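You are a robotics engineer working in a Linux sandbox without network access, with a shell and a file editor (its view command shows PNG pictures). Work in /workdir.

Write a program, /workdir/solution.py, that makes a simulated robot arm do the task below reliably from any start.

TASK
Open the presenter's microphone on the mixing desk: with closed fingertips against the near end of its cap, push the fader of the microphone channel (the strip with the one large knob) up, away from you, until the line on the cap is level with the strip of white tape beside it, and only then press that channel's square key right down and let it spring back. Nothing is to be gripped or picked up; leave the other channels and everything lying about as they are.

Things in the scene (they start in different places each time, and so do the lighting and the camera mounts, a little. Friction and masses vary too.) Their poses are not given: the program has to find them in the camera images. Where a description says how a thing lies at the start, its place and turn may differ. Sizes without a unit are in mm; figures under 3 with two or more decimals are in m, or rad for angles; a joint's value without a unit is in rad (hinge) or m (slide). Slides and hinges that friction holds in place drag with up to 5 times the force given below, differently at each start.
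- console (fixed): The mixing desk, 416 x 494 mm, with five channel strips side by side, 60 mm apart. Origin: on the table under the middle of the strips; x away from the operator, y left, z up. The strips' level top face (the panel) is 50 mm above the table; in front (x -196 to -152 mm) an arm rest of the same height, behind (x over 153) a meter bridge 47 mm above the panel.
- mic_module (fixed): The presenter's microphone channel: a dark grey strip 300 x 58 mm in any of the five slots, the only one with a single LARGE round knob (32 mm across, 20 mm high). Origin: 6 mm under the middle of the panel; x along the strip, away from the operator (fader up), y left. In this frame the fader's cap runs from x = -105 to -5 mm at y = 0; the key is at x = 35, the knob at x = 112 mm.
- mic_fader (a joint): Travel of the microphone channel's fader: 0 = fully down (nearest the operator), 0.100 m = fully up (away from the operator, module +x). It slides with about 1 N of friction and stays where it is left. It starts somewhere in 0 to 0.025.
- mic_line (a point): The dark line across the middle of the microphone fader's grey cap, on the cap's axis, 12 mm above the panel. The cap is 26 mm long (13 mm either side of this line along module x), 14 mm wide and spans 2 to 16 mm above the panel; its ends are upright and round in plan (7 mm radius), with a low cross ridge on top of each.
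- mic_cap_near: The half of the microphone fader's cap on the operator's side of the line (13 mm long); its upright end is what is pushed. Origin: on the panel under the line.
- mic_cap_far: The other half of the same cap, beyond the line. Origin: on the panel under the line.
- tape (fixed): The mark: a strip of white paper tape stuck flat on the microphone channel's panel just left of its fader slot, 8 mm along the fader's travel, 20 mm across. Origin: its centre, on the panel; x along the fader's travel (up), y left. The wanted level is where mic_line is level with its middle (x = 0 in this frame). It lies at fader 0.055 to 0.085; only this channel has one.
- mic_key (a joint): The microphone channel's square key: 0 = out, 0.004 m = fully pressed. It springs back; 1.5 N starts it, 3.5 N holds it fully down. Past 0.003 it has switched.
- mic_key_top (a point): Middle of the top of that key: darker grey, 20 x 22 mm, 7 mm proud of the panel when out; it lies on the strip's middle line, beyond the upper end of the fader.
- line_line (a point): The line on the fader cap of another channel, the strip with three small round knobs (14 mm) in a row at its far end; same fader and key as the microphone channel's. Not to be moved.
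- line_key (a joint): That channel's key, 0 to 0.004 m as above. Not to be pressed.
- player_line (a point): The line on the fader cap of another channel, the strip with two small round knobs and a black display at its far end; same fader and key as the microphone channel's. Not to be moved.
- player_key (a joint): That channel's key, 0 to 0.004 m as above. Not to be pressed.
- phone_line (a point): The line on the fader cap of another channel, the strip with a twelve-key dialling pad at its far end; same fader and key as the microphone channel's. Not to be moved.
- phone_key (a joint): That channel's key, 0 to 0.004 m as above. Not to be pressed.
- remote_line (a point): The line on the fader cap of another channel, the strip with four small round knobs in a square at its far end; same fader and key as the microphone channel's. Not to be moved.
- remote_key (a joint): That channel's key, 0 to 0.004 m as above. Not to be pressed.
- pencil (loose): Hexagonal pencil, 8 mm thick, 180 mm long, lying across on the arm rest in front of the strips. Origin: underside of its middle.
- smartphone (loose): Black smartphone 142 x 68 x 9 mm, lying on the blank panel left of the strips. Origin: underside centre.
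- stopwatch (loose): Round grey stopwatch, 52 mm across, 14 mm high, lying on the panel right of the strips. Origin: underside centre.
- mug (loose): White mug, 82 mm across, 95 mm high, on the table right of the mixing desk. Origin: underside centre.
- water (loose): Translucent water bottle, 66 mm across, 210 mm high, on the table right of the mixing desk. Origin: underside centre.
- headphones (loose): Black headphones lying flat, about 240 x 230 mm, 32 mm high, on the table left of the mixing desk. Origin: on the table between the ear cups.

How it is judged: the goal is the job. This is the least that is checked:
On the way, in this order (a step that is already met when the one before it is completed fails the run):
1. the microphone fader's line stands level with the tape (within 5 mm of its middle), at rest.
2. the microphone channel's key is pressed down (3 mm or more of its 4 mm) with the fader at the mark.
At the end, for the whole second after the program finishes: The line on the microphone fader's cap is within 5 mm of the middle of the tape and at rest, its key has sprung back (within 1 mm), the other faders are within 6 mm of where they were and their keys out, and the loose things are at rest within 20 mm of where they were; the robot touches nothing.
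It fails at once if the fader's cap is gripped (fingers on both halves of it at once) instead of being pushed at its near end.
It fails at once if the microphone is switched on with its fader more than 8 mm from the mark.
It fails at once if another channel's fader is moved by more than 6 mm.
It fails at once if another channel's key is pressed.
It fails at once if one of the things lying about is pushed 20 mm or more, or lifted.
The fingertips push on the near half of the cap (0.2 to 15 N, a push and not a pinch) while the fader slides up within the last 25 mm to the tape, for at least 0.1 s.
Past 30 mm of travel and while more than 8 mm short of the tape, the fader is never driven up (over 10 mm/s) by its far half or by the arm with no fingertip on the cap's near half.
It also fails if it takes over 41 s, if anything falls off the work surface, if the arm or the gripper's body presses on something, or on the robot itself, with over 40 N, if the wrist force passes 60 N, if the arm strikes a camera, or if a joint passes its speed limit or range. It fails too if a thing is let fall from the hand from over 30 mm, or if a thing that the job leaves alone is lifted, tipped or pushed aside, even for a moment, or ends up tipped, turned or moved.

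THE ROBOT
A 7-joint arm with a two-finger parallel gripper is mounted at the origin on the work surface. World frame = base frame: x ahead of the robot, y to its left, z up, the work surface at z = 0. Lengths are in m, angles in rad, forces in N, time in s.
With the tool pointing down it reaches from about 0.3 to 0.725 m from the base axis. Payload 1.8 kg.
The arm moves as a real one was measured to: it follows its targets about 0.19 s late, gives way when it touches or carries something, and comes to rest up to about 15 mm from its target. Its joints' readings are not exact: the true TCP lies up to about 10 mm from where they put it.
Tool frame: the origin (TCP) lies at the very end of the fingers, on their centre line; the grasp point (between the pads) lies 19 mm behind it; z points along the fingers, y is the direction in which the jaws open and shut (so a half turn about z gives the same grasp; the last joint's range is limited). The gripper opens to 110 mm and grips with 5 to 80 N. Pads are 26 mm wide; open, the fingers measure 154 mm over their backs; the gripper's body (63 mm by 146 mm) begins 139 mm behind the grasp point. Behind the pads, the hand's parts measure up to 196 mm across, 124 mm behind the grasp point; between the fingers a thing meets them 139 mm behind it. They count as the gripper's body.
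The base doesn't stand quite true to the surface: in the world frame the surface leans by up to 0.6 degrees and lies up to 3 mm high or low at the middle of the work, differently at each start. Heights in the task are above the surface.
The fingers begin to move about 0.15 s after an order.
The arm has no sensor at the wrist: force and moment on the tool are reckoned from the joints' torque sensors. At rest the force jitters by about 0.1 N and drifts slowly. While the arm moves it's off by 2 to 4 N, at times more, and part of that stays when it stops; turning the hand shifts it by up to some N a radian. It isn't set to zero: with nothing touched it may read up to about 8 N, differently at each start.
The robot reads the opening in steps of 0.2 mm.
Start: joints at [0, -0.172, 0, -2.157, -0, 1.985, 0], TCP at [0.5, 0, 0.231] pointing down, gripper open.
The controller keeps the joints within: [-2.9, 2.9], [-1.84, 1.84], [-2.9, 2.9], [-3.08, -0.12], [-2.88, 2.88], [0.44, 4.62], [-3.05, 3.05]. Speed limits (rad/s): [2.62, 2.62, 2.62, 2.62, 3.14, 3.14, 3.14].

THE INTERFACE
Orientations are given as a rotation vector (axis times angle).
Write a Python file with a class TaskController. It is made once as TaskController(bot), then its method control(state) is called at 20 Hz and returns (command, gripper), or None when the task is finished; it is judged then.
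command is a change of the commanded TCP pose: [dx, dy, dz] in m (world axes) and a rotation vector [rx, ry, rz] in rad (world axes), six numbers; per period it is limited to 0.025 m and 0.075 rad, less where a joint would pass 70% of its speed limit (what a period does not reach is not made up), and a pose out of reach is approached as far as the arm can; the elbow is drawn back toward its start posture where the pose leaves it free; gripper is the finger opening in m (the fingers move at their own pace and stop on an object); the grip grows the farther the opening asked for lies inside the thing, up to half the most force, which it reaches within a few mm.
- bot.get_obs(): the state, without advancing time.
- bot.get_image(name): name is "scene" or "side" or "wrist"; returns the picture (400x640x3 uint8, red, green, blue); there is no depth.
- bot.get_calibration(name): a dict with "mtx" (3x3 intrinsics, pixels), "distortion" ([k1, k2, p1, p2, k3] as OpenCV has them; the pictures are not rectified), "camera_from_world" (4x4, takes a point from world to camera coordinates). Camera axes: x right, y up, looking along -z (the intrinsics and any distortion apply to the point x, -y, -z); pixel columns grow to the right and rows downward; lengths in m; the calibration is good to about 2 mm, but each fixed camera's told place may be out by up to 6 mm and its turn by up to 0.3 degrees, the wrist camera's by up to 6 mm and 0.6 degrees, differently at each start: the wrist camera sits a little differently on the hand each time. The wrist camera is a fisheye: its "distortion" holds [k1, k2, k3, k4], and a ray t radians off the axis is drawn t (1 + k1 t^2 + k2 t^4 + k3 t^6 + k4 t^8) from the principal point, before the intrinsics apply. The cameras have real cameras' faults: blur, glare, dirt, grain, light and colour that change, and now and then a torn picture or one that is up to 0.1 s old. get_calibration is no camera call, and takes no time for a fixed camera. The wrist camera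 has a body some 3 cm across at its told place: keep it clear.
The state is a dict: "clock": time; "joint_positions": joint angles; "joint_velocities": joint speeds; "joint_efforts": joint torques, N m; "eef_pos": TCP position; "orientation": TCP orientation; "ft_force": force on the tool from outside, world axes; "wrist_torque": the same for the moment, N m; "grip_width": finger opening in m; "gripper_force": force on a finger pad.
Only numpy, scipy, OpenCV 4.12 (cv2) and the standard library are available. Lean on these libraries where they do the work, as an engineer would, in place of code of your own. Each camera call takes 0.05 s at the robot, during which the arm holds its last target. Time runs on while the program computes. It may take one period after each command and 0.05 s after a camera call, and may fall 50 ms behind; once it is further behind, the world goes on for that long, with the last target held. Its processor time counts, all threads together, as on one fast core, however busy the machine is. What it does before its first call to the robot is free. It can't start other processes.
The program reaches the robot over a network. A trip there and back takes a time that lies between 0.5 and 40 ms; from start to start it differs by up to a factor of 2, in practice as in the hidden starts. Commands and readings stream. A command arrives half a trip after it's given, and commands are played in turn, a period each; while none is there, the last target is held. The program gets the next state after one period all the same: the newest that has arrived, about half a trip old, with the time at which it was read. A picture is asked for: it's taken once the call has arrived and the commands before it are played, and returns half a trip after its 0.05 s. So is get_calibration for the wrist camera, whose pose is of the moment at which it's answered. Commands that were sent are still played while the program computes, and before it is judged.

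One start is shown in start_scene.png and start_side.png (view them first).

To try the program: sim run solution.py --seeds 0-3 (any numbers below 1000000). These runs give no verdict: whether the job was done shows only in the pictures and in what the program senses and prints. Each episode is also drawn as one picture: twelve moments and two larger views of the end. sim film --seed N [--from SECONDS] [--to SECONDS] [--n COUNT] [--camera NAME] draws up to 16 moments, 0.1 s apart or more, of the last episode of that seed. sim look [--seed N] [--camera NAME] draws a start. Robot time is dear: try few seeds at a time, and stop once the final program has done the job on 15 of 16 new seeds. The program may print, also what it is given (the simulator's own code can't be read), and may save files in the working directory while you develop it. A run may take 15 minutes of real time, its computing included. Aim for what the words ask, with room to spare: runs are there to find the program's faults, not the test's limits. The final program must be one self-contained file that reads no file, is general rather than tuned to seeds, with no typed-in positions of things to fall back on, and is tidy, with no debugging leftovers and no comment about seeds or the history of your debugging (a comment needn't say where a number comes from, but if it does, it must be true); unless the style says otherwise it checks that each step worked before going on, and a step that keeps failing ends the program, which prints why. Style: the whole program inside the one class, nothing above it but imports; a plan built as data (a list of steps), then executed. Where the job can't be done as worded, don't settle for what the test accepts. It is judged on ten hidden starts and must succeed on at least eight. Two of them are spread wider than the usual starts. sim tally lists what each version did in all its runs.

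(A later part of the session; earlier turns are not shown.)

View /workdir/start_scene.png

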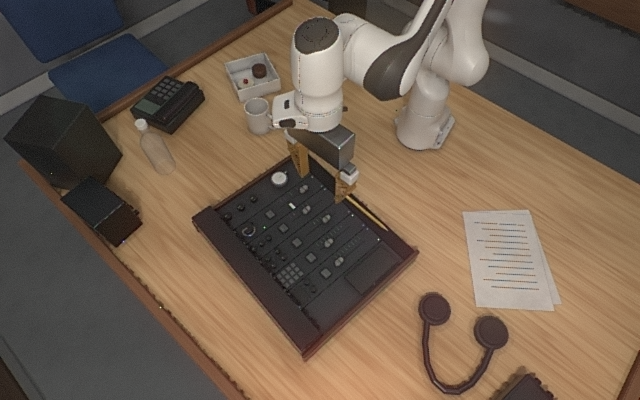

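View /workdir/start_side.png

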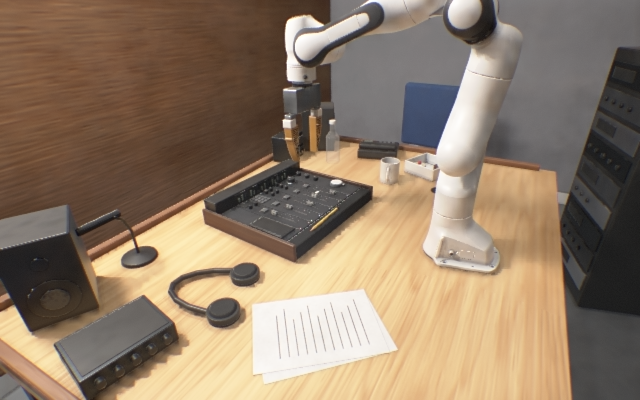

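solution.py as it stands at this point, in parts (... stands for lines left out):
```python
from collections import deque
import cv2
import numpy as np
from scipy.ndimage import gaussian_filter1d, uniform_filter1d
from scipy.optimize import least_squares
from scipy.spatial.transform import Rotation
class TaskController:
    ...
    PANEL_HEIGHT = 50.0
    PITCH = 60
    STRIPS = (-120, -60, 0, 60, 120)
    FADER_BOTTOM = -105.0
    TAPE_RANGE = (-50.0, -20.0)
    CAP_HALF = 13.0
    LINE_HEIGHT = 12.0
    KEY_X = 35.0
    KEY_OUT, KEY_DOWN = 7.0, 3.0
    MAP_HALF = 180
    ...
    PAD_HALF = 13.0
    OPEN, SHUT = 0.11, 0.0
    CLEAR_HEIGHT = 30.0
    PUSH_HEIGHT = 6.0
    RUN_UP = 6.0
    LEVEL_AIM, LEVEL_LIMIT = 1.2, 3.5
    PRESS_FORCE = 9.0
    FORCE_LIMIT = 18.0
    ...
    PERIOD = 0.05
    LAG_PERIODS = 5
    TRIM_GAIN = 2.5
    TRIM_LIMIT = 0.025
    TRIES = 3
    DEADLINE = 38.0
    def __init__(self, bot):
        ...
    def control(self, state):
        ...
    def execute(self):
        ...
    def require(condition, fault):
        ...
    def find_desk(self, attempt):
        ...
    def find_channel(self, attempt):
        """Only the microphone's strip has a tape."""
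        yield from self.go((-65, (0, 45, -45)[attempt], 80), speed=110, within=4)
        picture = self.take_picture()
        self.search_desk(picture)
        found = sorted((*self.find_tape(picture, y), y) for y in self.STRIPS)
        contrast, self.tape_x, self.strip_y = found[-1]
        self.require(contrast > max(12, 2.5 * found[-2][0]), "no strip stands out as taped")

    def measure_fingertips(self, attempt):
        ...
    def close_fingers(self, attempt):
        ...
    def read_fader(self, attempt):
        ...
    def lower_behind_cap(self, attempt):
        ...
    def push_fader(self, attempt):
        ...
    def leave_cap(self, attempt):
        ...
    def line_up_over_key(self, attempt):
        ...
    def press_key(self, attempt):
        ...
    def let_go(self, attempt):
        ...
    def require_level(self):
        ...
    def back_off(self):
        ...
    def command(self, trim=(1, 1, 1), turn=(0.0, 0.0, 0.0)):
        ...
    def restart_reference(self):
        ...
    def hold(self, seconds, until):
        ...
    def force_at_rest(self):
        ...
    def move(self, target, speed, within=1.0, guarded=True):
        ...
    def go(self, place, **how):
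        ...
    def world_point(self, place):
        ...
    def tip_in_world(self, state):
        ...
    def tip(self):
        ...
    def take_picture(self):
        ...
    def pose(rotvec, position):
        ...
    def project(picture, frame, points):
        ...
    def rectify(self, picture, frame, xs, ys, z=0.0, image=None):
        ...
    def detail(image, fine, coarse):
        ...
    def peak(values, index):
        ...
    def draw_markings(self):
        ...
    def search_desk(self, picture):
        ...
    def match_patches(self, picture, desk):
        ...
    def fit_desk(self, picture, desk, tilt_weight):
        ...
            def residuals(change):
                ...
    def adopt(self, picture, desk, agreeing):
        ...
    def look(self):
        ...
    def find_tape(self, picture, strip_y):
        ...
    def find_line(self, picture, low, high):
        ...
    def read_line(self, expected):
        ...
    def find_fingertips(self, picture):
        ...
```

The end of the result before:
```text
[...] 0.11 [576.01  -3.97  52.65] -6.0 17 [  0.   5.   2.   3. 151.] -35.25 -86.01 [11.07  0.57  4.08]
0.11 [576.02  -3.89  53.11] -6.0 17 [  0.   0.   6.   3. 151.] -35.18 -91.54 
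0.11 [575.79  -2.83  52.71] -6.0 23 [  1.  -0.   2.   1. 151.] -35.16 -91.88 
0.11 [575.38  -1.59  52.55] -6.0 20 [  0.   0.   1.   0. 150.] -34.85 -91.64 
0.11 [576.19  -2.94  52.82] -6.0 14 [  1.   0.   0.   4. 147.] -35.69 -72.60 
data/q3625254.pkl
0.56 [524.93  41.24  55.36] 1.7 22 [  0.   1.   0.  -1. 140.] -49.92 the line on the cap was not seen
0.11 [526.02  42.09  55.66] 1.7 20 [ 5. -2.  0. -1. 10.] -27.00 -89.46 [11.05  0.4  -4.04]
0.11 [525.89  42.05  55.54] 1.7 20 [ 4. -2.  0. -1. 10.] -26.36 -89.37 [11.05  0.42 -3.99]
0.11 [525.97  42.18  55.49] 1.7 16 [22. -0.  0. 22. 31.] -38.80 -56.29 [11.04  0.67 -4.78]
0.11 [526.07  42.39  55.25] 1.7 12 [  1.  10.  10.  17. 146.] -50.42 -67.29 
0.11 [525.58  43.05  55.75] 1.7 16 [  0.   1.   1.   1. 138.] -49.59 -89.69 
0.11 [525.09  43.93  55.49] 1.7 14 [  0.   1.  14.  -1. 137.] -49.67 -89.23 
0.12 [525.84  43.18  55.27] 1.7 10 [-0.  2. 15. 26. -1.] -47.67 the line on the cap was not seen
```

```bash
cd /workdir; sed -i 's/self.go((-65, (0, 45/self.go((-72, (0, 45/' solution.py; cat > rec_tail.py <<'E'

import pickle,time
_Base=TaskController
class TaskController(_Base):
    def __init__(s,bot):
        s.pics=[];s.log=[];s.name='';super().__init__(bot)
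        np.set_printoptions(precision=1,suppress=True)
        s.plan[:]=[(n,s.wrap(n,f)) for n,f in s.plan]
    def wrap(s,n,f):
        def g(a):
            s.name=n
            yield from f(a)
            print('%5.1f %-30s'%(s.state['clock'],n),s.tip(),s.tape_x and round(s.tape_x,1),s.line_x and round(s.line_x,1),(s.tip_in_tool*1e3,s.strip_y,s.desk[:3,3]*1e3,round(np.degrees(s.yaw),1)) if 'tips' in n else '')
        return g
    def take_picture(s):
        p=super().take_picture();s.pics.append(dict({k:v for k,v in p.items() if k!='grey'},name=s.name));return p
    def adopt(s,p,d,a):
        s.pics[-1].update(desk=d,n=a,strip=s.strip_y);super().adopt(p,d,a);s.pics[-1]['tip']=s.anchor[1]
    def read_line(s,e):
        yield_=super().read_line(e);print('      line %.1f tip'%s.line_x,s.tip(),'n',s.pics[-1]['n'])
    def control(s,st):
        o=super().control(st)
        if s.anchor is not None:s.log.append((s.name,st,s.tip(),s.trim.copy(),s.reference))
        if o is None:
            tag='%d_%d'%tuple(np.round(s.pics[0]['desk'][:2,3]*1e3)) if 'desk' in s.pics[0] else 'x'
            pickle.dump((s.pics,s.log),open(f'data/r_{tag}.pkl','wb'));print('saved',tag,'min n',min(p.get('n',99) for p in s.pics))
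        return o
E
cat > rec.sh <<'E'
cat solution.py rec_tail.py > rec.py; sim run rec.py --seeds $1
E
sh rec.sh 0-1
```

```text
seed 0: ran (33.3 s, 0.41 s of it while the program computed)
  peaks (forces smoothed over 0.04 s; joint_speed as a share of its limit): {'wrist_N': 9.83, 'joint_speed': 0.24}
  printed:
      0.1 find the desk                  [-136.1   20.3  175. ] None None 
      2.6 find the taped channel         [-69.2   1.4  77.7] -19.5 None 
      3.0 measure the fingertips         [-77.8   0.4  81.2] -19.5 None (array([ 7.2,  1.5, -3. ]), 0, array([653.7,  -2.6,  59.3]), np.float64(8.0))
      4.8 close the fingers              [-116.4   -0.    52.7] -19.5 None 
      5.0 read the tape and the cap      [-116.    -1.    54.1] -20.6 -99.2 
      9.0 lower the tip behind the cap   [-118.6   -0.2    4.7] -20.6 -99.2 
          line -30.1 tip [-42.6   1.4   4.3] n 10
          line -20.8 tip [-33.3   1.2   5.1] n 12
     15.5 push the fader to the tape     [-33.3   1.2   5.1] -20.6 -20.8 
          line -20.6 tip [-46.3  -0.1  31. ] n 16
     19.0 leave the cap                  [-46.3  -0.1  31. ] -20.6 -20.6 
     23.2 line up over the key           [50.9 -0.4 12.3] -20.6 -20.6 
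     27.4 press the key                  [47.   0.3  1.6] -20.6 -20.6 
          line -20.6 tip [-50.1  -1.6  55.3] n 16
     31.9 let go and check               [-50.1  -1.6  55.3] -20.6 -20.6 
    Done: key pressed, line +0.1 mm from the tape.
    saved 654_-2 min n 8
seed 1: ran (33.41 s, 0.43 s of it while the program computed)
  peaks (forces smoothed over 0.04 s; joint_speed as a share of its limit): {'wrist_N': 11.58, 'joint_speed': 0.21}
  printed:
      0.1 find the desk                  [-89.2 -72.6 178. ] None None 
      1.7 find the taped channel         [-74.7   1.1  78.7] -33.7 None 
      2.1 measure the fingertips         [-79.8   4.6  80.6] -33.7 None (array([ 7.7, -3.6, -1.7]), 60, array([594.2,  83.3,  54.3]), np.float64(7.9))
      4.1 close the fingers              [-116.8   60.4   51.3] -33.7 None 
      4.3 read the tape and the cap      [-117.8   59.2   51.4] -33.8 -91.9 
      8.2 lower the tip behind the cap   [-111.5   59.9    4.3] -33.8 -91.9 
          line -43.0 tip [-56.   61.1   5.5] n 16
          line -33.5 tip [-46.5  60.9   5.7] n 15
     12.5 push the fader to the tape     [-46.5  60.9   5.7] -33.8 -33.5 
          line -33.6 tip [-58.5  59.3  31. ] n 17
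     15.1 leave the cap                  [-58.5  59.3  31. ] -33.8 -33.6 
    line up over the key, try 1: the tip is off by [ 3.4  0.  -0.5] mm
     23.1 line up over the key           [50.9 60.  13.5] -33.8 -33.6 
     27.6 press the key                  [47.3 59.6  1.2] -33.8 -33.6 
          line -33.7 tip [-64.8  57.8  53.8] n 20
     32.0 let go and check               [-64.8  57.8  53.8] -33.8 -33.7 
    Done: key pressed, line +0.2 mm from the tape.
    saved 594_81 min n 8
seed 0 drawn, picture: /workdir/pics/film_7_0.png
seed 1 drawn, picture: /workdir/pics/film_7_1.png
2 run
```

View /workdir/pics/film_7_1.png

```bash
cd /workdir; cat > show.py <<'E'
import pickle,sys,numpy as np,cv2
from scipy.spatial.transform import Rotation as R
np.set_printoptions(precision=1,suppress=True,linewidth=170)
pics,log=pickle.load(open(f'data/r_{sys.argv[1]}.pkl','rb'))
k=int(sys.argv[2])
if k:
  for n,st,tip,trim,ref in log[::k]: print('%.2f %-12s'%(st['clock'],n[:12]),tip,'trim',trim*1e3,'err',(st['eef_pos']-ref)*1e3,'F',st['ft_force'],'v%.3f'%abs(st['joint_velocities']).max(),(R.from_rotvec(st['orientation'])*R.from_rotvec([np.pi,0,0])).as_rotvec()[:2]*1e3)
ims=[];last=-9
for p in pics:
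    print('%.2f'%p['state']['clock'],p['name'],p.get('n'),p.get('tip'),p['desk'][:3,3]*1e3 if 'desk' in p else '',np.degrees(R.from_matrix(p['desk'][:3,:3]).as_rotvec()) if 'desk' in p else '')
    if p['state']['clock']-last>.9:
        im=cv2.resize(p['colour'][90:270,200:400,::-1],None,fx=2,fy=2,interpolation=cv2.INTER_CUBIC);cv2.putText(im,'%.1f '%p['state']['clock']+p['name'],(5,15),0,.5,(0,0,255));ims.append(im)
    last=p['state']['clock']
ims+=[ims[0]*0]*(-len(ims)%4)
cv2.imwrite('data/show.png',np.vstack([np.hstack(ims[i:i+4]) for i in range(0,len(ims),4)]))
E
python3 show.py 594_81 4
```

View /workdir/data/show.png

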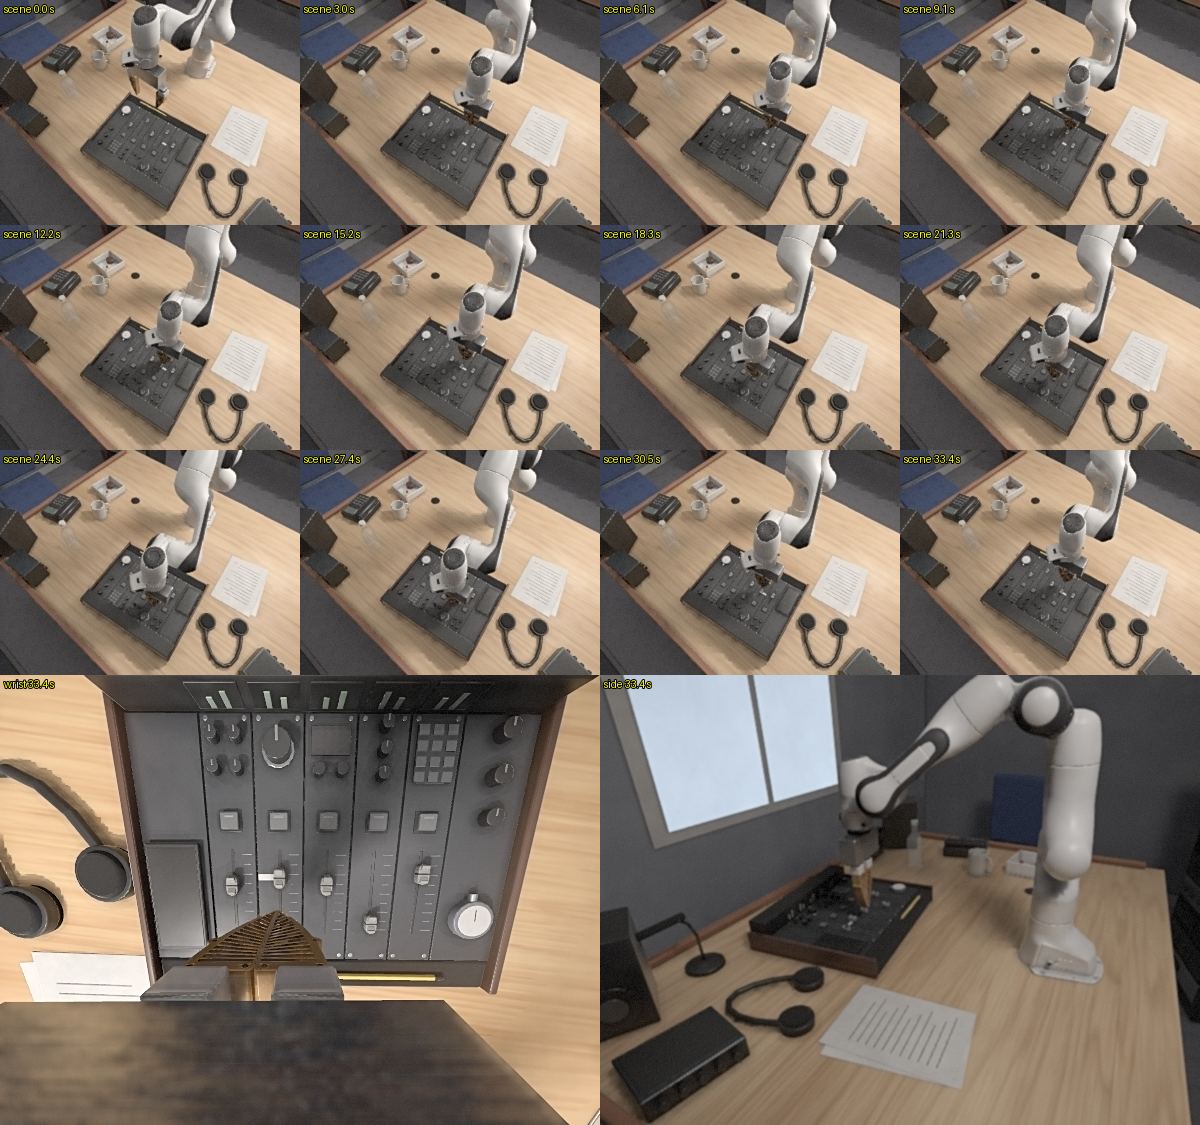

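```text
0.00 find the tap [-89.2 -72.6 178. ] trim [-0.  0. -0.] err [-0.  -0.4  0.5] F [-0.1 -3.2 -1. ] v0.001 [ 0.  -2.3]
0.42 find the tap [-89.2 -72.5 178. ] trim [ 0.  0. -0.] err [-0.9 -9.  12. ] F [-0.2 -3.  -1.2] v0.003 [-0.1 -2.2]
0.62 find the tap [-89.1 -68.3 173.7] trim [ 0.3  0.5 -1. ] err [ -3.1 -22.6  30.9] F [ 1.5 -4.   0.4] v0.152 [-1.3  0.7]
0.82 find the tap [-84.4 -52.5 153.2] trim [ 0.5  1.5 -3.1] err [ -2.6 -27.6  38.1] F [ 0.8 -1.8 -0.6] v0.357 [-3.7 -1.3]
1.02 find the tap [-79.3 -30.  121.9] trim [ 0.5  1.8 -3.9] err [ -2.2 -22.8  30. ] F [ 0.6 -2.6 -0.4] v0.369 [-4.9  1.1]
1.23 find the tap [-75.9 -10.4  94.3] trim [ 0.8  1.6 -3. ] err [ -2.3 -12.   13.9] F [ 0.3 -1.9 -0.4] v0.237 [-4.1  6.1]
1.43 find the tap [-73.9  -0.2  80.1] trim [ 1.5  1.7 -1.9] err [-1.7 -2.3  0.2] F [ 1.  -1.8 -1.1] v0.073 [-2.9 10.8]
1.62 close the fi [-79.8   4.6  80.6] trim [ 2.3  2.3 -1.1] err [-1.  -1.6 -1.1] F [ 1.  -2.4 -0.3] v0.002 [-2.7 11.3]
2.27 close the fi [-79.8   5.   80.7] trim [ 3.   2.7 -0.5] err [  8.3 -11.6   5.8] F [ 1.  -2.6 -0.4] v0.021 [-2.7 10.9]
2.48 close the fi [-80.8  12.7  78.3] trim [ 2.6  2.9 -0.5] err [ 22.8 -22.5  15.5] F [ 1.2 -2.7 -1. ] v0.132 [-2.8 10.2]
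2.67 close the fi [-89.7  33.   64.8] trim [-0.4  2.8 -0.5] err [ 25.2 -19.2  12.2] F [ 1.6 -2.2 -1.6] v0.256 [-4. 13.]
2.88 close the fi [-104.7   53.9   50.3] trim [-3.3  1.7  1.2] err [11.1 -4.8  0.5] F [ 1.  -1.3 -1.4] v0.234 [-6.9 18.3]
3.08 close the fi [-114.8   60.4   47.1] trim [-4.2  1.1  3. ] err [ 0.2  0.3 -2.8] F [ 0.5 -1.3 -0.5] v0.097 [-9.6 20.1]
3.27 close the fi [-115.6   59.4   51.1] trim [-4.   1.4  3.1] err [-0.4 -0.8  1.2] F [ 1.2 -1.9 -1.1] v0.049 [-9.6 12.8]
3.48 close the fi [-115.    58.6   52.7] trim [-4.   2.   1.8] err [ 0.2 -1.5  2.8] F [ 0.7 -1.5 -0.6] v0.019 [-9.3  9.5]
3.67 close the fi [-116.    58.8   52. ] trim [-3.9  2.8  0.6] err [-0.7 -1.5  2.2] F [ 0.9 -1.5 -1.4] v0.030 [-9.2 11.2]
3.88 close the fi [-117.    59.7   51.3] trim [-3.1  3.3 -0.2] err [-1.8 -0.7  1.5] F [ 0.7 -0.3 -2.2] v0.029 [-9.2 12.7]
4.08 close the fi [-116.9   60.2   51.2] trim [-2.2  3.5 -0.9] err [-1.8 -0.2  1.3] F [ 0.5 -0.5 -2.2] v0.026 [-8.8 12.1]
4.43 lower the ti [-117.6   59.2   51.4] trim [-1.5  3.5 -1.6] err [-2.6 -0.5  8.3] F [ 0.2 -1.  -2.2] v0.016 [-8.  10.5]
4.63 lower the ti [-116.5   59.4   48.7] trim [-1.   3.5 -2.6] err [-4. -1. 19.] F [ 0.2 -2.1 -0.4] v0.138 [-6.5  5.1]
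4.83 lower the ti [-114.5   60.3   36.7] trim [-0.3  3.4 -4.4] err [-3.5 -0.3 13.8] F [ 1.1 -1.9  0.5] v0.186 [-4.   2.5]
5.03 lower the ti [-113.3   60.8   23.7] trim [ 0.7  3.1 -5.4] err [-2.4  0.4  0.7] F [ 1.3 -2.  -0.5] v0.109 [-2.6  7.3]
5.23 lower the ti [-113.3   60.5   19.4] trim [ 1.9  3.  -4.1] err [-2.4  0.  -3.5] F [ 1.3 -0.6  0.4] v0.019 [-2.5 10.1]
5.43 lower the ti [-113.2   60.1   19.5] trim [ 3.   3.1 -2.4] err [-2.2 -0.3 -3.4] F [ 1.2 -1.3  0.6] v0.017 [-2.4  9.7]
5.63 lower the ti [-112.    60.1   20.3] trim [ 3.8  3.2 -0.9] err [-1.  -0.1 -2.6] F [ 0.2 -1.6  0.1] v0.017 [-1.9  7.8]
5.83 lower the ti [-110.1   60.3   21.7] trim [3.7 3.1 0. ] err [ 0.9  0.3 -1.3] F [ 0.5 -2.3 -0.3] v0.014 [-1.3  4.5]
6.03 lower the ti [-109.2   60.4   22.3] trim [3.  2.9 0.4] err [ 1.7  0.5 -0.7] F [-0.6 -2.2 -0.3] v0.012 [-1.  3.]
6.29 lower the ti [-109.2   60.1   22.3] trim [2.1 2.7 0.7] err [1.7 0.5 1. ] F [-0.7 -1.8 -0.5] v0.009 [-0.9  3. ]
6.49 lower the ti [-109.2   60.2   22.3] trim [1.3 2.4 0.9] err [1.7 0.4 6.9] F [-0.9 -2.  -0.6] v0.010 [-0.9  3.1]
6.69 lower the ti [-109.6   60.2   21.6] trim [ 0.5  2.2 -0.5] err [ 1.3  0.3 12.8] F [-0.4 -1.6  0.4] v0.024 [-1.2  4.5]
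6.89 lower the ti [-110.6   60.2   15.7] trim [ 0.1  2.1 -3.3] err [0.4 0.2 9.8] F [ 0.8 -1.8 -0.8] v0.105 [-1.  6.]
7.09 lower the ti [-111.8   60.2    8. ] trim [ 0.3  2.  -5. ] err [-0.8 -0.   2. ] F [ 1.1 -2.7 -1.2] v0.058 [-1.   8.6]
7.29 lower the ti [-111.8   60.1    4.8] trim [ 0.7  2.  -4.8] err [-0.9 -0.1 -1.1] F [ 0.3 -2.8 -0.7] v0.013 [-1. 10.]
7.49 lower the ti [-111.7   60.     4.7] trim [ 1.1  2.1 -4.2] err [-0.7 -0.2 -1.3] F [-0.1 -2.6 -0.6] v0.008 [-1.   9.8]
7.69 lower the ti [-111.7   60.     4.7] trim [ 1.5  2.2 -3.6] err [-0.7 -0.2 -1.2] F [-0.1 -2.6 -0.6] v0.007 [-1.   9.7]
7.89 lower the ti [-111.7   60.     4.7] trim [ 1.8  2.3 -2.9] err [-0.7 -0.2 -1.2] F [ 0.1 -2.8 -0.4] v0.007 [-1.   9.7]
8.09 lower the ti [-111.7   60.     4.7] trim [ 2.2  2.4 -2.3] err [-0.7 -0.2 -1.3] F [ 0.1 -2.8 -0.1] v0.006 [-1.1  9.7]
8.34 push the fad [-111.6   59.9    4.3] trim [ 2.5  2.5 -1.7] err [-1.2 -0.3 -1.3] F [ 0.4 -2.7 -0.2] v0.005 [-1.1  9.8]
8.54 push the fad [-111.5   59.9    4.3] trim [ 2.9  2.6 -1.1] err [-3.3 -0.6 -1.3] F [-0.  -2.6 -0.2] v0.006 [-1.1  9.7]
8.74 push the fad [-110.2   59.9    5.2] trim [ 3.5  2.7 -0.6] err [-5.6 -0.9 -0.4] F [ 0.4 -2.3 -0.7] v0.025 [-0.6  7.5]
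8.94 push the fad [-106.2   60.     7.7] trim [ 3.9  2.8 -1.2] err [-6.7 -1.   2. ] F [-0.  -2.4 -1.1] v0.050 [0.4 1.3]
9.14 push the fad [-104.    60.1    6.9] trim [ 4.8  2.9 -2.2] err [-10.4  -1.4   1.2] F [-1.8 -3.2  0.8] v0.048 [0.6 1.5]
9.34 push the fad [-98.7  60.1   6.6] trim [ 6.7  3.1 -2.6] err [-11.8  -1.5   0.8] F [-2.4 -2.1  0.8] v0.104 [ 1.3 -0.5]
9.54 push the fad [-89.7  60.    6.5] trim [ 7.8  3.2 -3. ] err [-9.7 -1.3  0.6] F [-2.  -2.1  0.8] v0.135 [ 2.5 -5. ]
9.74 push the fad [-80.2  60.2   6. ] trim [ 7.5  3.1 -3.2] err [-6.9 -0.8  0. ] F [-2.  -2.7  1.7] v0.128 [ 3.6 -9.4]
9.94 push the fad [-72.8  60.4   5.2] trim [ 6.6  2.8 -2.9] err [-5.6 -0.4 -0.8] F [-3.  -3.4 -0.2] v0.109 [  4.  -10.5]
10.14 push the fad [-67.2  60.3   5.2] trim [ 5.7  2.5 -2.5] err [-5.1 -0.4 -0.8] F [-1.1 -3.6  0.9] v0.087 [  4.  -10.2]
10.34 push the fad [-63.1  60.2   5.2] trim [ 5.4  2.3 -2.1] err [-4.6 -0.4 -0.9] F [-1.3 -3.4  0.1] v0.072 [ 3.9 -9.2]
10.54 push the fad [-59.6  60.1   5.3] trim [ 5.5  2.2 -1.7] err [-3.3 -0.3 -0.8] F [-1.5 -2.4 -0.1] v0.057 [ 3.8 -8.7]
10.74 push the fad [-57.1  60.1   5.3] trim [ 5.8  2.2 -1.3] err [-1.3 -0.1 -0.8] F [-0.6 -3.4 -0.2] v0.038 [ 3.7 -8.2]
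10.94 push the fad [-55.9  60.1   5.3] trim [ 5.9  2.2 -0.9] err [-0.   0.1 -0.8] F [-0.5 -3.  -0.5] v0.012 [ 3.7 -7.8]
11.25 push the fad [-56.   61.1   5.5] trim [ 5.8  2.1 -0.5] err [-0.7  0.  -0.7] F [-0.4 -2.8 -0.8] v0.001 [ 3.6 -7.2]
11.45 push the fad [-55.8  61.    5.6] trim [ 5.8  2.1 -0.2] err [-2.8 -0.  -0.6] F [-0.3 -3.  -1. ] v0.016 [ 3.5 -6.7]
11.65 push the fad [-54.5  61.    5.7] trim [6.1 2.  0.1] err [-4.2  0.1 -0.4] F [-0.6 -3.2 -1.5] v0.038 [ 3.4 -6.2]
11.85 push the fad [-52.   61.    5.7] trim [6.6 1.9 0.3] err [-4.   0.3 -0.4] F [-1.7 -4.1 -1.3] v0.054 [ 3.3 -5.7]
12.05 push the fad [-49.1  60.8   5.7] trim [7.1 1.6 0.5] err [-2.   0.6 -0.3] F [-1.5 -4.  -1.1] v0.046 [ 3.2 -5.6]
12.25 push the fad [-47.2  60.7   5.7] trim [7.2 1.3 0.7] err [-0.1  0.7 -0.4] F [-1.4 -3.  -1. ] v0.020 [ 3.2 -5.6]
12.56 leave the ca [-46.5  60.9   5.7] trim [7.  0.9 0.9] err [ 1.6  1.  -1. ] F [-1.8 -3.1 -0.5] v0.001 [ 3.2 -5.6]
12.76 leave the ca [-46.6  60.9   5.7] trim [6.8 0.5 1.1] err [ 7.4  1.9 -4.8] F [-1.9 -2.8 -0.1] v0.002 [ 3.2 -5.4]
12.96 leave the ca [-46.7  60.8   5.8] trim [ 5.  -0.1  2.2] err [ 9.6  2.2 -6.3] F [-1.  -3.  -0.4] v0.009 [ 3.1 -5. ]
13.16 leave the ca [-46.8  60.7   7.4] trim [ 0.7 -1.1  4.6] err [ 9.5  2.  -4.7] F [-1.1 -3.3 -1.3] v0.024 [ 3.1 -5.4]
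13.36 leave the ca [-46.9  60.6  10.5] trim [-4.  -2.1  6.1] err [ 9.5  2.  -1.6] F [ 1.  -2.5 -0.6] v0.060 [ 3.5 -8.4]
13.56 leave the ca [-48.6  60.4  14.3] trim [-8.4 -3.   5.6] err [7.8 1.5 2.2] F [ 1.8 -1.7 -0.7] v0.077 [  4.1 -12.9]
13.76 leave the ca [-53.9  59.8  15. ] trim [-10.8  -3.3   4.2] err [2.7 0.2 2.9] F [ 1.3 -1.  -1.8] v0.077 [  3.6 -10.7]
13.96 leave the ca [-58.7  59.2  13.8] trim [-10.5  -3.    3. ] err [-2.1 -1.   1.8] F [ 0.4 -1.4 -1.8] v0.037 [ 2.6 -5.9]
14.16 leave the ca [-60.2  59.1  13. ] trim [-8.9 -2.4  2.4] err [-3.3 -1.3 -1.7] F [ 0.9 -1.4 -1. ] v0.001 [ 2.3 -3.7]
14.36 leave the ca [-60.   59.2  13.5] trim [-7.1 -1.7  2. ] err [ -1.7  -1.  -13.9] F [ 0.4 -1.7 -1.6] v0.025 [ 2.4 -4.7]
14.56 leave the ca [-58.4  59.2  20.6] trim [-6.4 -1.2  3. ] err [ 0.2 -0.7 -9.5] F [ 1.1 -1.2 -1.5] v0.107 [  3.6 -12.6]
14.76 leave the ca [-58.4  59.2  28.8] trim [-6.5 -0.9  4.6] err [ 0.2 -0.7 -1.3] F [ 0.8 -1.9 -0.9] v0.055 [  4.3 -17.3]
14.96 line up over [-58.5  59.3  31. ] trim [-6.5 -0.5  4.4] err [-0.3 -0.8  0.9] F [ 0.4 -1.3 -1.1] v0.002 [  4.4 -18.2]
15.27 line up over [-58.6  59.4  31. ] trim [-6.5 -0.3  3.9] err [-8.7 -1.6  0.9] F [ 0.1 -1.9 -1.2] v0.002 [  4.3 -18. ]
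15.47 line up over [-56.   59.8  33.3] trim [-5.7 -0.1  2.9] err [-23.9  -3.4   3.2] F [ 0.2 -3.3 -1.4] v0.105 [  4.9 -20.7]
15.67 line up over [-43.2  60.9  37.7] trim [-3.1  0.  -0.1] err [-34.6  -3.8   7.5] F [-0.2 -2.1 -0.2] v0.321 [  6.  -25.7]
15.87 line up over [-20.1  61.3  37.4] trim [ 0.  -0.3 -4. ] err [-35.8  -3.5   7.2] F [-0.5 -3.1 -0.4] v0.471 [  6.4 -27.9]
16.07 line up over [ 6.5 61.  32.9] trim [ 2.3 -0.6 -6.3] err [-28.9  -2.9   2.7] F [ 0.5 -2.3 -0.8] v0.508 [  5.5 -26.6]
16.27 line up over [30.3 60.5 28.2] trim [ 3.3 -0.9 -6.1] err [-16.2  -1.7  -2. ] F [-0.1 -0.8 -1.6] v0.427 [  3.9 -24.2]
16.47 line up over [46.1 60.3 25.9] trim [ 3.1 -1.2 -4.3] err [-2.   0.1 -4.3] F [ 0.8 -2.2 -1.2] v0.236 [  3.2 -22.4]
16.67 line up over [51.7 60.2 26.2] trim [ 1.8 -1.5 -2.1] err [ 3.6  0.8 -4. ] F [-0.3 -1.6 -0.4] v0.043 [  2.9 -21.5]
16.87 line up over [52.1 60.2 27.5] trim [-0.2 -2.  -0.6] err [ 4.   0.9 -2.7] F [ 0.  -1.9 -0.5] v0.009 [  2.8 -20.7]
17.07 line up over [51.9 60.2 27.4] trim [-2.2 -2.4  0.8] err [ 3.8  0.8 -2.8] F [-0.4 -2.3 -0.6] v0.004 [  2.7 -19.9]
17.27 line up over [51.6 60.2 27.3] trim [-4.  -2.8  2.2] err [ 3.6  0.8 -2.8] F [-0.3 -1.8 -0.3] v0.002 [  2.5 -19.2]
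17.47 line up over [51.4 60.1 27.8] trim [-5.7 -3.1  3.5] err [ 3.3  0.7 -2.4] F [ 0.2 -1.8 -0.4] v0.012 [  2.5 -18.7]
17.67 line up over [49.5 62.6 29.4] trim [-7.2 -3.5  4.1] err [ 2.9  0.7 -0.3] F [ 0.  -1.6 -1. ] v0.018 [  2.5 -18.6]
17.92 line up over [49.4 62.5 30.5] trim [-8.7 -3.8  3.8] err [2.  1.7 8.6] F [ 0.9 -0.6 -0.5] v0.004 [  2.5 -19.2]
18.12 line up over [46.1 61.5 27.5] trim [-9.2 -3.9  2.8] err [-2.1  1.2 13. ] F [ 1.9 -3.  -0.2] v0.062 [  1.4 -12.6]
18.32 line up over [39.9 59.4 21.7] trim [-6.5 -3.4  0.1] err [-8.  -1.6  7.7] F [ 0.8 -3.4 -0.9] v0.037 [-0.6 -0.2]
18.52 line up over [38.2 58.8 18.5] trim [-1.9 -2.2 -2.7] err [-9.6 -2.5  4.6] F [ 0.4 -2.  -0.5] v0.023 [-1.5  5.1]
18.72 line up over [37.4 58.8 15.5] trim [ 3.2 -0.9 -4. ] err [-10.4  -2.6   1.5] F [ 1.3 -2.9 -1.2] v0.042 [-2.1  9.2]
18.92 line up over [41.3 59.1 13.9] trim [ 7.4  0.2 -4.2] err [-6.5 -1.8 -0.1] F [ 0.9 -3.3 -0.3] v0.094 [-1.9  7.5]
19.12 line up over [47.5 59.6 13.3] trim [ 8.8  0.6 -4. ] err [-0.5 -0.4 -0.6] F [ 0.5 -2.8 -1.1] v0.081 [-1.1  2.5]
19.32 line up over [51.  59.9 12.9] trim [ 7.8  0.5 -3.5] err [ 2.9  0.4 -1.1] F [ 1.6 -2.3 -1.1] v0.027 [-0.7 -0.2]
19.57 line up over [51.4 60.  13.5] trim [ 6.2  0.2 -2.9] err [ 3.3  0.5 -3.5] F [ 1.7 -2.9 -1.2] v0.001 [-0.7 -0.4]
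19.77 line up over [51.7 60.  13.8] trim [ 4.5 -0.  -2.3] err [  3.7   0.6 -14. ] F [ 1.2 -3.1 -2.3] v0.018 [-0.5 -1.1]
19.97 line up over [55.7 60.4 18.6] trim [ 1.5 -0.6  0.1] err [  7.5   1.5 -11.5] F [ 1.1 -2.3 -1.4] v0.045 [  0.9 -10.2]
20.17 line up over [57.6 60.5 25.7] trim [-3.  -1.5  3.3] err [ 9.4  1.9 -4.4] F [ 0.6 -1.8 -1.6] v0.051 [  2.2 -18.2]
20.37 line up over [57.  60.5 30.4] trim [-7.6 -2.4  3.9] err [8.8 1.8 0.2] F [ 0.8 -1.7 -2.2] v0.045 [  2.5 -19.4]
20.57 line up over [53.3 60.1 31.4] trim [-11.   -3.1   3.3] err [5.2 0.9 1.3] F [ 2.  -2.9 -0.8] v0.082 [  2.2 -17.1]
20.77 line up over [47.8 59.7 30.8] trim [-11.9  -3.2   2.8] err [-0.2 -0.3  0.7] F [ 0.1 -3.5  0.1] v0.066 [  1.3 -11.5]
20.97 line up over [44.9 59.4 30.6] trim [-10.8  -2.9   2.6] err [-3.  -0.9  0.5] F [ 1.  -2.6 -1.1] v0.017 [ 0.8 -8.7]
21.17 line up over [44.8 59.4 30.4] trim [-9.2 -2.4  2.3] err [-3.2 -1.   0.8] F [ 1.3 -2.7 -1. ] v0.001 [ 0.8 -8.6]
21.43 line up over [44.8 59.4 30.3] trim [-7.6 -1.9  2.1] err [-3.1 -1.   7.3] F [ 1.4 -2.8 -1. ] v0.001 [ 0.8 -8.6]
21.62 line up over [43.7 59.3 29.3] trim [-5.8 -1.4  0.9] err [-4.2 -1.2 13.9] F [ 1.  -3.2 -0.8] v0.024 [ 0.4 -6.3]
21.82 line up over [40.6 59.  23.2] trim [-2.7 -0.6 -2.2] err [-7.2 -1.9  9.3] F [ 1.2 -1.3 -0. ] v0.062 [-1.2  3.6]
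22.02 line up over [39.6 58.9 16.2] trim [ 1.3  0.5 -4.3] err [-8.3 -2.2  2.3] F [ 1.  -2.6 -1.8] v0.048 [-2.2  9.5]
22.23 line up over [40.4 59.  12.7] trim [ 5.3  1.5 -4.2] err [-7.5 -1.9 -1.2] F [ 0.9 -2.7 -0.9] v0.045 [-2.4 10.5]
22.43 line up over [45.  59.4 13. ] trim [ 7.7  2.2 -3.6] err [-3.  -0.9 -0.9] F [ 0.3 -2.1 -1.4] v0.076 [-1.7  5.9]
22.62 line up over [49.5 59.8 13.7] trim [ 7.7  2.3 -3.4] err [ 1.5  0.1 -0.3] F [-0.4 -1.6 -0.3] v0.046 [-0.8  1. ]
22.82 line up over [50.9 59.9 13.5] trim [ 6.4  2.1 -3.2] err [ 2.9  0.4 -0.5] F [ 1.1 -1.7 -0.6] v0.002 [-0.7 -0.1]
23.02 press the ke [50.9 60.  13.5] trim [ 5.4  2.  -3. ] err [ 2.8  0.4 -0.5] F [ 0.7 -1.4 -0.2] v0.001 [-0.7 -0.1]
23.27 press the ke [50.9 59.9 13.5] trim [ 5.4  2.  -3. ] err [ 2.9  0.4 -0.5] F [ 0.8 -1.3 -0.3] v0.001 [-0.7 -0.1]
23.48 press the ke [50.9 60.  13.5] trim [ 5.   1.9 -3. ] err [2.8 0.5 0.5] F [ 0.9 -1.3 -0.4] v0.001 [-0.7 -0.1]
23.68 press the ke [50.9 59.9 13.5] trim [ 3.6  1.7 -3. ] err [2.8 0.4 2.2] F [ 0.8 -1.3 -0.2] v0.001 [-0.7 -0.1]
23.88 press the ke [50.6 59.9 12.8] trim [ 2.2  1.5 -3. ] err [2.6 0.3 3.3] F [ 1.1 -1.7 -0.4] v0.009 [-0.9  1. ]
24.07 press the ke [50.  59.8 11.2] trim [ 1.2  1.4 -3. ] err [1.9 0.2 3.6] F [ 0.8 -2.3 -1.5] v0.012 [-1.3  3.3]
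24.27 press the ke [48.7 59.8  9.5] trim [ 0.5  1.4 -3. ] err [ 0.6 -0.   3.7] F [ 0.5 -1.6 -0.1] v0.015 [-1.8  6.5]
24.48 press the ke [47.2 59.6  7.9] trim [ 0.7  1.5 -3. ] err [-0.8 -0.4  3.9] F [ 0.3 -1.8 -1.3] v0.013 [-2.3  9.4]
24.68 press the ke [46.9 59.6  6.3] trim [ 1.3  1.7 -3. ] err [-1.1 -0.5  4.1] F [ 1.1 -1.4 -0.9] v0.016 [-2.4  9.9]
24.88 press the ke [47.1 59.6  5.5] trim [ 1.7  1.9 -3. ] err [-1.  -0.4  5.1] F [ 0.3 -1.8  0.9] v0.001 [-2.3  9.8]
25.07 press the ke [47.1 59.6  5.2] trim [ 2.2  2.2 -3. ] err [-0.9 -0.5  6.7] F [ 0.7 -1.8  1. ] v0.007 [-2.4  9.9]
25.27 press the ke [47.  59.6  4. ] trim [ 2.7  2.4 -3. ] err [-1.  -0.5  7.2] F [ 0.4 -1.4  2.3] v0.011 [-2.4 10.4]
25.48 press the ke [47.1 59.6  2.9] trim [ 3.2  2.6 -3. ] err [-0.9 -0.4  7.9] F [ 0.1 -1.3  2.3] v0.008 [-2.5 10.7]
25.68 press the ke [47.1 59.6  1.9] trim [ 3.6  2.8 -3. ] err [-0.9 -0.4  8.8] F [ 0.4 -1.7  2.3] v0.009 [-2.5 11. ]
25.88 press the ke [47.1 59.6  1.2] trim [ 4.1  3.  -3. ] err [-0.9 -0.4  9.9] F [-0.  -1.5  4.2] v0.001 [-2.5 11.2]
26.07 press the ke [47.1 59.6  1.2] trim [ 4.6  3.2 -3. ] err [-0.9 -0.4 11.6] F [ 0.1 -2.1  4.5] v0.001 [-2.6 11.2]
26.27 press the ke [47.1 59.6  1.1] trim [ 5.   3.4 -3. ] err [-0.9 -0.4 13.4] F [-0.2 -2.   5.4] v0.001 [-2.5 11.2]
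26.48 press the ke [47.1 59.7  1. ] trim [ 5.5  3.6 -3. ] err [-0.9 -0.4 15. ] F [-0.6 -2.1  6.2] v0.001 [-2.6 11.2]
26.68 press the ke [47.1 59.7  0.9] trim [ 5.9  3.8 -3. ] err [-0.9 -0.4 16.7] F [-0.9 -2.6  7.3] v0.001 [-2.5 11.2]
26.88 press the ke [47.1 59.7  0.8] trim [ 6.3  4.  -3. ] err [-0.9 -0.4 18.4] F [-1.3 -2.6  8.4] v0.002 [-2.6 11.3]
27.07 press the ke [47.1 59.7  0.7] trim [ 6.8  4.1 -3. ] err [-0.9 -0.4 20.1] F [-1.4 -2.6  9.1] v0.001 [-2.5 11.2]
27.27 press the ke [47.2 59.7  0.6] trim [ 6.9  4.2 -3. ] err [-0.9 -0.4 20.5] F [-1.6 -3.   9.8] v0.001 [-2.6 11.2]
27.48 press the ke [47.2 59.7  0.6] trim [ 6.9  4.2 -3. ] err [-0.9 -0.4 20.5] F [-1.7 -2.9 10. ] v0.001 [-2.5 11.2]
27.73 let go and c [47.3 59.6  1.2] trim [  7.7   4.5 -23.5] err [-0.  -0.  -2.3] F [-1.9 -3.1  9.8] v0.000 [-2.5 11.2]
27.93 let go and c [47.3 59.6  1.2] trim [  7.7   4.5 -23.3] err [ -0.2  -0.1 -11.6] F [-2.  -2.9  9.5] v0.003 [-2.5 11.1]
28.13 let go and c [48.  59.7  1.7] trim [  7.6   4.5 -20.8] err [  0.2  -0.1 -23.6] F [-1.7 -3.2  5. ] v0.008 [-2.3  9.9]
28.33 let go and c [51.3 60.3  4.7] trim [  6.7   4.3 -13.6] err [  3.3   0.9 -31.2] F [ 0.  -3.4  0.1] v0.066 [-1.   3.5]
28.53 let go and c [59.3 61.6 14.7] trim [ 2.4  3.  -4. ] err [ 10.9   3.2 -25.4] F [ 0.1 -2.  -2.4] v0.078 [  2.1 -13.5]
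28.73 let go and c [59.3 61.7 28.9] trim [-3.3  1.3  3.4] err [ 11.    3.3 -11.2] F [ 1.1 -1.7 -2. ] v0.127 [  2.8 -17.3]
28.93 let go and c [57.7 61.5 40.7] trim [-8.3 -0.2  5. ] err [9.4 2.9 0.6] F [ 1.5 -1.1 -2.1] v0.090 [  3.1 -19.3]
29.13 let go and c [53.4 61.1 43.8] trim [-11.9  -1.4   3.4] err [5.2 1.9 3.7] F [ 2.  -0.7 -1.4] v0.096 [  2.9 -18.2]
29.33 let go and c [46.7 60.6 41.6] trim [-12.4  -1.9   2.2] err [-1.4  0.4  1.6] F [-0.3 -2.8 -0.9] v0.071 [ 1.5 -9.6]
29.53 let go and c [43.5 60.3 40.1] trim [-10.5  -1.9   1.9] err [-4.1 -0.2 -0. ] F [ 1.4 -1.8 -0.3] v0.009 [ 0.7 -5. ]
29.73 let go and c [43.4 60.3 40. ] trim [-8.2 -1.7  2. ] err [ 7.7  1.4 -1.7] F [ 1.5 -1.8 -0.4] v0.004 [ 0.7 -4.8]
29.93 let go and c [38.  59.8 40. ] trim [-6.6 -1.5  2.2] err [26.8  3.6 -5. ] F [ 1.5 -1.7 -0.9] v0.188 [-0.  -0.1]
30.13 let go and c [18.4 58.4 42.1] trim [-6.5 -1.   3.1] err [37.4  3.6 -6.8] F [ 2.  -1.6 -1.9] v0.424 [-2.  12.6]
30.33 let go and c [-9.2 58.3 47.5] trim [-7.5 -0.3  3.6] err [36.6  3.5 -5. ] F [ 1.  -1.7 -0.8] v0.541 [-2.  17.3]
30.53 let go and c [-38.9  59.1  53.1] trim [-8.5  0.2  3.2] err [22.5  2.3 -1.5] F [ 0.4 -1.8 -1.1] v0.485 [-2.2 19.1]
30.73 let go and c [-61.3  59.4  56.8] trim [-8.1  0.6  2.1] err [ 2.3 -0.3  1.9] F [ 1.  -1.1 -1.6] v0.282 [-2.4 18.4]
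30.93 let go and c [-69.3  58.9  57.7] trim [-5.9  1.4  0.7] err [-5.5 -1.9  2.8] F [ 1.6 -2.5 -1.2] v0.052 [-2.2 15.4]
31.13 let go and c [-69.1  59.   57.2] trim [-3.2  2.3 -0.5] err [-5.3 -1.8  2.3] F [ 1.2 -2.3 -1.2] v0.013 [-1.8 13. ]
31.33 let go and c [-68.3  59.1  57.4] trim [-0.8  3.1 -1.7] err [-4.5 -1.6  2.5] F [ 0.8 -2.9 -1.6] v0.010 [-1.4 10.6]
31.53 let go and c [-67.5  59.5  57.4] trim [ 1.2  3.7 -3. ] err [-3.8 -1.1  2.5] F [ 0.5 -3.2 -1.1] v0.017 [-1.   8.6]
31.73 let go and c [-66.8  59.7  56. ] trim [ 2.9  4.2 -3.8] err [-3.2 -0.8  1.1] F [-0.2 -2.4 -1. ] v0.022 [-0.8  7.8]
31.93 let go and c [-64.8  57.8  53.8] trim [ 4.   4.4 -3.8] err [-2.7 -0.6 -0.8] F [ 0.1 -1.5 -1.3] v0.017 [-0.8  7.9]
0.05 find the desk 25 [-89.2 -72.6 178. ] [593.7  81.   53.3] [-1.  -0.4  7.7]
1.68 find the taped channel 23 [-74.7   1.1  78.7] [594.3  83.3  54.4] [-0.7 -0.5  7.9]
1.92 measure the fingertips None None  
1.98 measure the fingertips None None  
2.02 measure the fingertips None None  
2.08 measure the fingertips 23 [-79.8   4.6  80.6] [594.2  83.3  54.3] [-0.7 -0.5  7.9]
4.18 read the tape and the cap 20 [-118.1   59.2   51.3] [595.1  85.5  54.8] [-0.2 -0.5  8. ]
4.23 read the tape and the cap 20 [-117.9   59.2   51.3] [595.1  85.5  54.9] [-0.2 -0.5  8. ]
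4.28 read the tape and the cap 20 [-117.8   59.2   51.4] [595.   85.4  54.9] [-0.2 -0.5  8. ]
6.19 lower the tip behind the cap 19 [-109.2   60.1   22.3] [594.7  85.8  54.7] [-0.2 -0.4  8. ]
8.24 lower the tip behind the cap 19 [-111.5   59.9    4.3] [594.5  86.2  54.9] [-0.1 -0.4  8.1]
11.05 push the fader to the tape 16 [-56.1  61.1   5.4] [594.9  84.8  54.4] [-0.2 -0.4  8. ]
11.10 push the fader to the tape 16 [-56.   61.1   5.5] [594.8  84.8  54.4] [-0.2 -0.4  8. ]
12.45 push the fader to the tape 15 [-46.5  60.9   5.8] [594.9  84.7  54.4] [-0.2 -0.4  8.1]
12.51 push the fader to the tape 15 [-46.5  60.9   5.7] [594.8  84.7  54.4] [-0.2 -0.5  8.1]
15.01 leave the cap 17 [-58.5  59.2  30.9] [594.9  84.7  54.7] [-0.2 -0.5  8. ]
15.07 leave the cap 17 [-58.5  59.3  31. ] [594.9  84.6  54.6] [-0.2 -0.5  8. ]
17.72 line up over the key 12 [49.5 62.6 29.4] [596.2  82.4  55. ] [-0.5  0.1  7.7]
19.52 line up over the key 11 [51.4 60.  13.5] [596.2  82.5  54.5] [-0.6  0.1  7.8]
21.23 line up over the key 12 [44.8 59.4 30.4] [596.1  82.4  54.5] [-0.5  0.1  7.7]
23.07 line up over the key 11 [50.9 60.  13.5] [596.1  82.6  54.5] [-0.5  0.1  7.7]
27.63 press the key 8 [47.3 59.6  1.2] [596.1  82.7  54.2] [-0.6  0.1  7.8]
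31.98 let go and check 20 [-65.   57.9  53.8] [595.2  84.2  54.4] [-0.4 -0.6  8. ]
32.03 let go and check 20 [-64.8  57.8  53.8] [595.3  84.2  54.4] [-0.4 -0.7  8. ]
```

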